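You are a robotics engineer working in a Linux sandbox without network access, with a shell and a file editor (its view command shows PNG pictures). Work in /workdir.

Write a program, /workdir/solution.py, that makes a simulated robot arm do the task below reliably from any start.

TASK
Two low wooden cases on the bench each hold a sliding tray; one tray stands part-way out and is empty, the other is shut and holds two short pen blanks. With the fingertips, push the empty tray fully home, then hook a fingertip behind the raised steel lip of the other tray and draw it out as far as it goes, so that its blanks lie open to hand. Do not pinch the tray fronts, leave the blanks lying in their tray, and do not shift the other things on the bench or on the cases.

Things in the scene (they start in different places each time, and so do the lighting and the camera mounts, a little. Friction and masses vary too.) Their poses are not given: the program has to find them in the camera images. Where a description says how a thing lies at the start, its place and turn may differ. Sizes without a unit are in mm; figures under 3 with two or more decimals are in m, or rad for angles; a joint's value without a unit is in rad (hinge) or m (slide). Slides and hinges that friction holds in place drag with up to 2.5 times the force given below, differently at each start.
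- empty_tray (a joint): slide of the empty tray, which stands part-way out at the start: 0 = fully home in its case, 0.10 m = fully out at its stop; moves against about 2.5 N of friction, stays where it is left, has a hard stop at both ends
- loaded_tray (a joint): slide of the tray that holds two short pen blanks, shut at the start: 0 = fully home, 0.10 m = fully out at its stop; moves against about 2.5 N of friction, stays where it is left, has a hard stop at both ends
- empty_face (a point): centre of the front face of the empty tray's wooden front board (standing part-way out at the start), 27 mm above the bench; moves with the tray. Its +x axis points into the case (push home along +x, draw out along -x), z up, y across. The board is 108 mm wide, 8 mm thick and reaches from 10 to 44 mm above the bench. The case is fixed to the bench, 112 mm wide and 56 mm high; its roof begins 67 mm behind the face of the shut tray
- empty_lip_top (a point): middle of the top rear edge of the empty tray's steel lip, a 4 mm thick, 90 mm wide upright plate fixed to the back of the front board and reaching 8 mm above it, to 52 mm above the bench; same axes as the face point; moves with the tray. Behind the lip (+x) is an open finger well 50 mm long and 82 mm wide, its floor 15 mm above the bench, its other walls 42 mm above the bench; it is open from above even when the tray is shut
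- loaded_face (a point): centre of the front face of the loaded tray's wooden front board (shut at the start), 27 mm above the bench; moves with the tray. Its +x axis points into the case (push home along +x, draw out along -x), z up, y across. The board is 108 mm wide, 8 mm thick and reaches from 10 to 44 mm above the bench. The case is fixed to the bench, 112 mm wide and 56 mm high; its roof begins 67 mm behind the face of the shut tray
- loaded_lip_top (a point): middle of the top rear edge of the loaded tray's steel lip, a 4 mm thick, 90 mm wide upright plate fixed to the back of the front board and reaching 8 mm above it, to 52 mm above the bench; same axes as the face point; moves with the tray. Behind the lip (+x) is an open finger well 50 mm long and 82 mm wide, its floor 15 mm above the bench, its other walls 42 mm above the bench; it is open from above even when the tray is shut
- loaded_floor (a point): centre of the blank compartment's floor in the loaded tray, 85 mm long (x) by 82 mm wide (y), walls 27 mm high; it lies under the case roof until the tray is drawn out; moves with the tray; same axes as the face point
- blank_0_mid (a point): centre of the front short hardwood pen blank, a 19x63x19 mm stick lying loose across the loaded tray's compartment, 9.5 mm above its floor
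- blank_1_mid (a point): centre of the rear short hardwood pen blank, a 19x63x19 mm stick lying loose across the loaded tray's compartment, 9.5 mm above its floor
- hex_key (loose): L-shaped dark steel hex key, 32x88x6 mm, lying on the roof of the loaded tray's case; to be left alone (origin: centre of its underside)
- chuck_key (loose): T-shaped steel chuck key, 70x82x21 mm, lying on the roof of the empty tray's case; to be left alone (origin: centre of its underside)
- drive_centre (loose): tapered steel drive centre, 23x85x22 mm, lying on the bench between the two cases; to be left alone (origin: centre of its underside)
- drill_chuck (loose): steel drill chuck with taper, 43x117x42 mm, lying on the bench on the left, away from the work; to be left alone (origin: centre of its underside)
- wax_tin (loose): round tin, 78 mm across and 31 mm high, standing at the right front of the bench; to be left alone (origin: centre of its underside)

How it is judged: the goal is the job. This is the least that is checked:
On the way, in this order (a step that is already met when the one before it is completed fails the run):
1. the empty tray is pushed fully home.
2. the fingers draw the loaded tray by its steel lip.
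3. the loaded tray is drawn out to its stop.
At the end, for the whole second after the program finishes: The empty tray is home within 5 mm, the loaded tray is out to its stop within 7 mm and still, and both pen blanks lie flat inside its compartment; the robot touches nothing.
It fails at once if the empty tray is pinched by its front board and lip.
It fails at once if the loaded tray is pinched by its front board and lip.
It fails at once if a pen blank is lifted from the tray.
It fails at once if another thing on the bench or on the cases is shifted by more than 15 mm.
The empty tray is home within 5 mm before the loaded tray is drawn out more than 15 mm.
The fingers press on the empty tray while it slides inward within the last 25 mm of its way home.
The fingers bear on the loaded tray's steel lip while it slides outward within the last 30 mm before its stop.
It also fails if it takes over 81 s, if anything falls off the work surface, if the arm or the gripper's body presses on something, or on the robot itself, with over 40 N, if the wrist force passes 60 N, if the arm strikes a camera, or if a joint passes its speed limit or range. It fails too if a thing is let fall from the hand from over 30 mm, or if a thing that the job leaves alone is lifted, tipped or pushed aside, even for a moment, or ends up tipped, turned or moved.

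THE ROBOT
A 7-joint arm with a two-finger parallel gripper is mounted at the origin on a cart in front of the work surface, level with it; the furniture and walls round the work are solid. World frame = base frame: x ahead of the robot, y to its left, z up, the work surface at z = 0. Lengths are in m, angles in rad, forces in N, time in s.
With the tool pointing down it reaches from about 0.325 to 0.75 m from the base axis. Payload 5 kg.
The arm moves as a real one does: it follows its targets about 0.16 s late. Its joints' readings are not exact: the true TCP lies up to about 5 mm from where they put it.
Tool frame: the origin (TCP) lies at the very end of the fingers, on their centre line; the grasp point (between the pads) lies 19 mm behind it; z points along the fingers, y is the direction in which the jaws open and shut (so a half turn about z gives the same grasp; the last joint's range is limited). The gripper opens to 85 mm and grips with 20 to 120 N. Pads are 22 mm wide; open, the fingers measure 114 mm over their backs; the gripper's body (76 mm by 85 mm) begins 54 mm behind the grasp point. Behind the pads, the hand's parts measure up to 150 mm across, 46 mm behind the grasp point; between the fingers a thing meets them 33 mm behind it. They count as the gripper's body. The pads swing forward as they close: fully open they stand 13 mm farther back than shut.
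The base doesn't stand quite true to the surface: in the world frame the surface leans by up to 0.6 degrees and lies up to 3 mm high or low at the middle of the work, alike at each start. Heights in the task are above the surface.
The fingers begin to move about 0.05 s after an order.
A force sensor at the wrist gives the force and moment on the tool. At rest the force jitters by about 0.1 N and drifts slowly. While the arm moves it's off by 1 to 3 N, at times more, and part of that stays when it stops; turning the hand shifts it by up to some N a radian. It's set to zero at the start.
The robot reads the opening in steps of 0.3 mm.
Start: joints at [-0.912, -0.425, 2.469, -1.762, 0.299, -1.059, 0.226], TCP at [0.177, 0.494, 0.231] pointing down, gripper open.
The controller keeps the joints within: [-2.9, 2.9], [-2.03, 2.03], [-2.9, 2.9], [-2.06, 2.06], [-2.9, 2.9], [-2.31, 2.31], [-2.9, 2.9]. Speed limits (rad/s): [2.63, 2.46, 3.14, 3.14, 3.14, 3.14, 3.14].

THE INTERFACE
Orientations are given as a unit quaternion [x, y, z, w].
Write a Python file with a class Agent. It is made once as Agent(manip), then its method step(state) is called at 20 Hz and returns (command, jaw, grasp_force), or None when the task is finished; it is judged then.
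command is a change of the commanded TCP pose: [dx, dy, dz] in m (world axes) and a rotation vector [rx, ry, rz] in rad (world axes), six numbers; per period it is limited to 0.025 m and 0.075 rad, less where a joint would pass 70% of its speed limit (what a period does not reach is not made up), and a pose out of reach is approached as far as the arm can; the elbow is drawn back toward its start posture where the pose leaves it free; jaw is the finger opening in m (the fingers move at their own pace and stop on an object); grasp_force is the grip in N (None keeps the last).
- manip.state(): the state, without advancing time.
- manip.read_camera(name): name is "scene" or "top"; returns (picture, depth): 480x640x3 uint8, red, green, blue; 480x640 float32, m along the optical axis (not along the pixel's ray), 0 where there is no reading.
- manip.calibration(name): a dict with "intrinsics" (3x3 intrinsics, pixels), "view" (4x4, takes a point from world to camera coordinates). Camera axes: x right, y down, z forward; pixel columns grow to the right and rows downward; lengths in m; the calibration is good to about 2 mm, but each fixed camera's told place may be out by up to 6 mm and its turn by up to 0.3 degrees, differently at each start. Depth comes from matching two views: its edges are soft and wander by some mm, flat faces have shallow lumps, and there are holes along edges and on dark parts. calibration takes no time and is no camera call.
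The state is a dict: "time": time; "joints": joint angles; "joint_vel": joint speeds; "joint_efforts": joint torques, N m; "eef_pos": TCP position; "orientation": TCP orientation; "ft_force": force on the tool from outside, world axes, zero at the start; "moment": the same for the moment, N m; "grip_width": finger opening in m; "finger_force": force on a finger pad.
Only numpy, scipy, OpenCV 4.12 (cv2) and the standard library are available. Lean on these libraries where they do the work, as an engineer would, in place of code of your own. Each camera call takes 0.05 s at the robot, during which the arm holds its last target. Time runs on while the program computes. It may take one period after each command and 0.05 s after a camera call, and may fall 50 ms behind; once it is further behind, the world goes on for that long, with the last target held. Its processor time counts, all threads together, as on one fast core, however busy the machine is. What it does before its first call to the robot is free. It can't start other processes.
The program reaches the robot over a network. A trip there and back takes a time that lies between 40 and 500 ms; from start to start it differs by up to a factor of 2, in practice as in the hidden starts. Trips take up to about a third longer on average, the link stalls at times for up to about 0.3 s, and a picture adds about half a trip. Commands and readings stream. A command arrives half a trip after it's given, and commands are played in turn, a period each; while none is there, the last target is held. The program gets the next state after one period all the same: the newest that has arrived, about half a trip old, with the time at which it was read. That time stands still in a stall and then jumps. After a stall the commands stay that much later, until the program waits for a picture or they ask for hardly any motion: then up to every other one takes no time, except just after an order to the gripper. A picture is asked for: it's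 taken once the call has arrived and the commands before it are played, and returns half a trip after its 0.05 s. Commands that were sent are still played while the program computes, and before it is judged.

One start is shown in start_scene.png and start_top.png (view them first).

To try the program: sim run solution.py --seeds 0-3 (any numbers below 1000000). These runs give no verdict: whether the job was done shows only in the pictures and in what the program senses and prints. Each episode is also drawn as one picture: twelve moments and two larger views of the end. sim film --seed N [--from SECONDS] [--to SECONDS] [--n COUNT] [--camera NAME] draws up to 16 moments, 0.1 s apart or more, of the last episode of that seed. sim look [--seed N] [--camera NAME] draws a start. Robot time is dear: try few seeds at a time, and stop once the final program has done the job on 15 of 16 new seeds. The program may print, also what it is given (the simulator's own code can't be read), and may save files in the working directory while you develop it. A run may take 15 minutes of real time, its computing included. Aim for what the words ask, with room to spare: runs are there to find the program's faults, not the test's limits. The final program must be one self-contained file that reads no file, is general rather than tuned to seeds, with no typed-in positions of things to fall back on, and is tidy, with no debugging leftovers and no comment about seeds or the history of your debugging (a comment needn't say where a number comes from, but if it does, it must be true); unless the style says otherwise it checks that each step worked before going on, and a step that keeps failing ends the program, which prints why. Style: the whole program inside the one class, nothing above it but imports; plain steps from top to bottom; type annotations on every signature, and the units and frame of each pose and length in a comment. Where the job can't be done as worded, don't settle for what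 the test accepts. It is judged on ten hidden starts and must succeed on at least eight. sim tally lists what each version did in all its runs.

View /workdir/start_scene.png

View /workdir/start_top.png

```bash
cd /workdir; ls -la; sim --help; sim run --help; sim look --help; sim film --help; python3 -V
```

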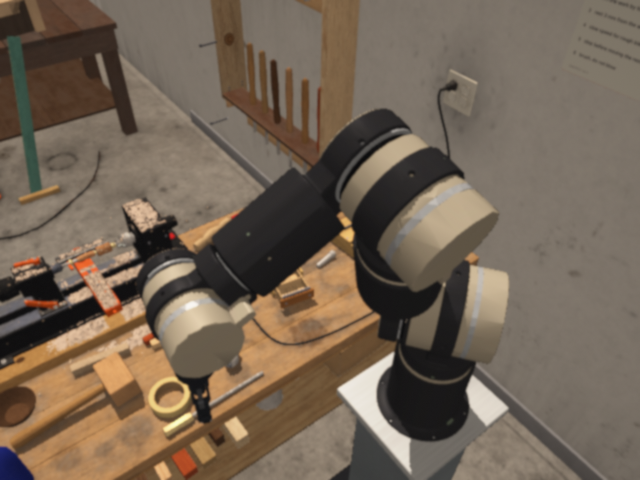

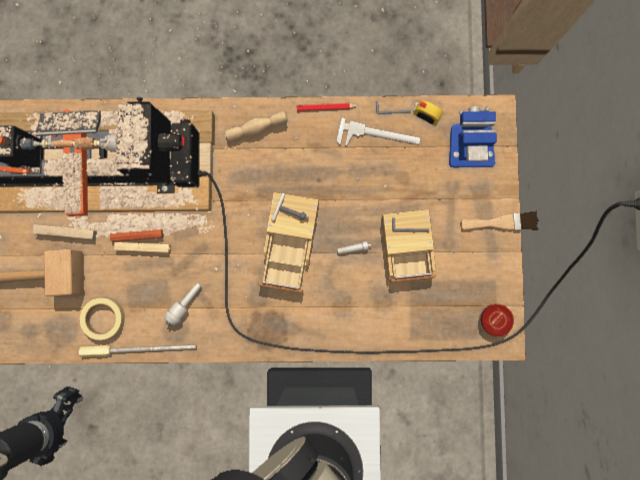

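```text
total 756
drwxr-xr-x  3 agent agent   4096 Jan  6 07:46 .
drwxr-xr-x 23 root  root    4096 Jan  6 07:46 ..
drwxr-xr-x  2 agent agent   4096 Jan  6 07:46 pics
-rw-r--r--  1 agent agent 345724 Jan  1  1970 start_scene.png
-rw-r--r--  1 agent agent 409776 Jan  1  1970 start_top.png
usage: sim [-h] {run,look,film,tally} ...

positional arguments:
  {run,look,film,tally}

options:
  -h, --help            show this help message and exit
usage: sim run [-h] [--seeds SEEDS] [--film] program

positional arguments:
  program

options:
  -h, --help     show this help message and exit
  --seeds SEEDS
  --film
usage: sim look [-h] [--seed SEED] [--camera CAMERA]

options:
  -h, --help       show this help message and exit
  --seed SEED
  --camera CAMERA
usage: sim film [-h] [--seed SEED] [--from START] [--to STOP] [--n N]
                [--camera CAMERA]

options:
  -h, --help       show this help message and exit
  --seed SEED
  --from START
  --to STOP
  --n N
  --camera CAMERA
Python 3.13.15
```

```bash
cd /workdir; mkdir -p data; cat > grab.py <<'E'
import numpy as np, time, os, glob
class Agent:
    def __init__(s, m):
        s.m=m
    def step(s, st):
        d={}
        print({k:(np.round(v,4).tolist()) for k,v in st.items()})
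        for c in ("top","scene"):
            cal=s.m.calibration(c)
            d[c+"_K"]=cal["intrinsics"]; d[c+"_V"]=cal["view"]
            for i in range(3 if c=="top" else 1):
                p,z=s.m.read_camera(c); d[f"{c}_p{i}"]=p; d[f"{c}_z{i}"]=z
                print(s.m.state()["time"])
        n=len(glob.glob("/workdir/data/g*.npz"))
        print(n, os.getcwd(), d["top_K"], d["top_V"], d["scene_K"], d["scene_V"])
        np.savez(f"data/g{n}.npz",**d)
        return None
E
sim run grab.py --seeds 0-3; ls data pics; sim tally
```

```text
seed 0: ran (3.38 s)
  peaks (forces smoothed over 0.04 s; joint_speed as a share of its limit): {'wrist_N': 0.04, 'joint_speed': 0.0}
  printed:
    {'time': 0.0, 'joints': [-0.9124, -0.4253, 2.4696, -1.7623, 0.2989, -1.0587, 0.2258], 'joint_vel': [-0.0016, -0.0007, -0.0013, 0.0001, 0.0006, 0.0023, 0.0002], 'joint_efforts': [-0.3735, 55.4566, -11.4254, 26.972, -1.8621, -0.0115, 0.0289], 'eef_pos': [0.1774, 0.494, 0.2311], 'orientation': [0.8179, 0.5753, -0.0001, 0.0003], 'ft_force': [0.0, 0.0, 0.0], 'moment': [-0.0032, -0.002, -0.0048], 'finger_force': 0.0, 'grip_width': 0.0853}
    0.35
    0.9083
    1.4083
    1.9333
    1 /workdir [[615.18875705   0.         326.40329909]
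     [  0.         615.18875705 235.92931196]
     [  0.           0.           1.        ]] [[ 2.67676387e-03 -9.99995846e-01  1.06933636e-03 -3.38391209e-02]
     [-9.96164177e-01 -2.76003229e-03 -8.74603659e-02  5.64023285e-01]
     [ 8.74629539e-02 -8.31123824e-04 -9.96167426e-01  1.46916858e+00]
     [ 0.00000000e+00  0.00000000e+00  0.00000000e+00  1.00000000e+00]] [[528.34201586   0.         312.79575707]
     [  0.         528.34201586 249.92322515]
     [  0.           0.           1.        ]] [[-0.63492152 -0.77234884 -0.0187598   0.2862333 ]
     [-0.52596894  0.44991205 -0.72175885  0.34536798]
     [ 0.56588986 -0.44839316 -0.69189034  1.33331736]
     [ 0.          0.          0.          1.        ]]
seed 1: ran (3.33 s)
  peaks (forces smoothed over 0.04 s; joint_speed as a share of its limit): {'wrist_N': 0.04, 'joint_speed': 0.0}
  printed:
    {'time': 0.0, 'joints': [-0.9124, -0.4253, 2.4695, -1.7623, 0.2989, -1.0587, 0.2258], 'joint_vel': [-0.0013, -0.0002, 0.0015, 0.0014, 0.0008, 0.0011, 0.0006], 'joint_efforts': [-0.3693, 55.4879, -11.4103, 27.0094, -1.8341, 0.0005, 0.0284], 'eef_pos': [0.1774, 0.494, 0.2311], 'orientation': [0.8179, 0.5753, -0.0001, 0.0002], 'ft_force': [0.0, 0.0, 0.0], 'moment': [0.0047, -0.0108, 0.0032], 'finger_force': 0.0, 'grip_width': 0.0853}
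    0.3333
    0.8833
    1.3583
    1.8917
    0 /workdir [[615.18875705   0.         326.40329909]
     [  0.         615.18875705 235.92931196]
     [  0.           0.           1.        ]] [[-0.01926306 -0.99980714  0.00382258 -0.03916259]
     [-0.99768129  0.0189722  -0.0653613   0.53159204]
     [ 0.06527617 -0.00507278 -0.99785434  1.47668884]
     [ 0.          0.          0.          1.        ]] [[528.34201586   0.         312.79575707]
     [  0.         528.34201586 249.92322515]
     [  0.           0.           1.        ]] [[-0.60357011 -0.79730384 -0.00311741  0.32107229]
     [-0.54784478  0.41756053 -0.7249202   0.36508673]
     [ 0.57928337 -0.43583231 -0.6888258   1.32705697]
     [ 0.          0.          0.          1.        ]]
seed 2: ran (4.06 s)
  peaks (forces smoothed over 0.04 s; joint_speed as a share of its limit): {'wrist_N': 0.04, 'joint_speed': 0.0}
  printed:
    {'time': 0.0, 'joints': [-0.9124, -0.4253, 2.4696, -1.7623, 0.2989, -1.0587, 0.2258], 'joint_vel': [0.0009, 0.0004, 0.0008, -0.001, 0.0006, 0.0004, 0.0001], 'joint_efforts': [-0.3741, 55.4591, -11.4572, 26.9717, -1.8535, -0.0094, -0.005], 'eef_pos': [0.1774, 0.494, 0.2311], 'orientation': [0.8179, 0.5754, -0.0001, 0.0002], 'ft_force': [0.0, 0.0, 0.0], 'moment': [0.0012, 0.0062, -0.0034], 'finger_force': 0.0, 'grip_width': 0.0853}
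    0.4667
    1.1333
    1.8667
    2.55
    3 /workdir [[615.18875705   0.         326.40329909]
     [  0.         615.18875705 235.92931196]
     [  0.           0.           1.        ]] [[-0.0293784  -0.99955168 -0.00577532 -0.02806075]
     [-0.99594628  0.02976288 -0.08488333  0.54984933]
     [ 0.08501717  0.00325817 -0.99637416  1.49624483]
     [ 0.          0.          0.          1.        ]] [[528.34201586   0.         312.79575707]
     [  0.         528.34201586 249.92322515]
     [  0.           0.           1.        ]] [[-0.6084795  -0.79356751  0.00182015  0.28335249]
     [-0.54968361  0.41982145 -0.72221733  0.36039676]
     [ 0.57236407 -0.44045495 -0.6916638   1.33878825]
     [ 0.          0.          0.          1.        ]]
seed 3: ran (4.3 s)
  peaks (forces smoothed over 0.04 s; joint_speed as a share of its limit): {'wrist_N': 0.04, 'joint_speed': 0.0}
  printed:
    {'time': 0.0, 'joints': [-0.9124, -0.4253, 2.4695, -1.7623, 0.299, -1.0587, 0.2258], 'joint_vel': [0.0001, 0.0007, -0.0004, -0.0006, -0.0001, -0.0009, -0.0001], 'joint_efforts': [-0.3422, 55.4725, -11.4408, 26.943, -1.8543, 0.0088, 0.035], 'eef_pos': [0.1774, 0.494, 0.2311], 'orientation': [0.8179, 0.5753, -0.0001, 0.0002], 'ft_force': [0.0, 0.0, 0.0], 'moment': [-0.0031, -0.0044, -0.0067], 'finger_force': 0.0, 'grip_width': 0.0853}
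    0.5083
    1.275
    2.0167
    2.7417
    2 /workdir [[615.18875705   0.         326.40329909]
     [  0.         615.18875705 235.92931196]
     [  0.           0.           1.        ]] [[-0.01250199 -0.9999162  -0.00335907 -0.03912488]
     [-0.99731523  0.01271173 -0.07211617  0.54478157]
     [ 0.07215283  0.00244845 -0.99739058  1.49694191]
     [ 0.          0.          0.          1.        ]] [[528.34201586   0.         312.79575707]
     [  0.         528.34201586 249.92322515]
     [  0.           0.           1.        ]] [[-0.59085267 -0.80654296  0.01953386  0.29291639]
     [-0.56475328  0.39619051 -0.7239384   0.37599092]
     [ 0.5761483  -0.43877275 -0.68958801  1.33923856]
     [ 0.          0.          0.          1.        ]]
4 run
data:
g0.npz
g1.npz
g2.npz
g3.npz

pics:
version 1, grab.py: 4 runs, on seeds 0-3; peak wrist force 0 N, highest fall 0 mm, largest shift of a thing to be left alone 0 mm
The program as it stands hasn't run.
```

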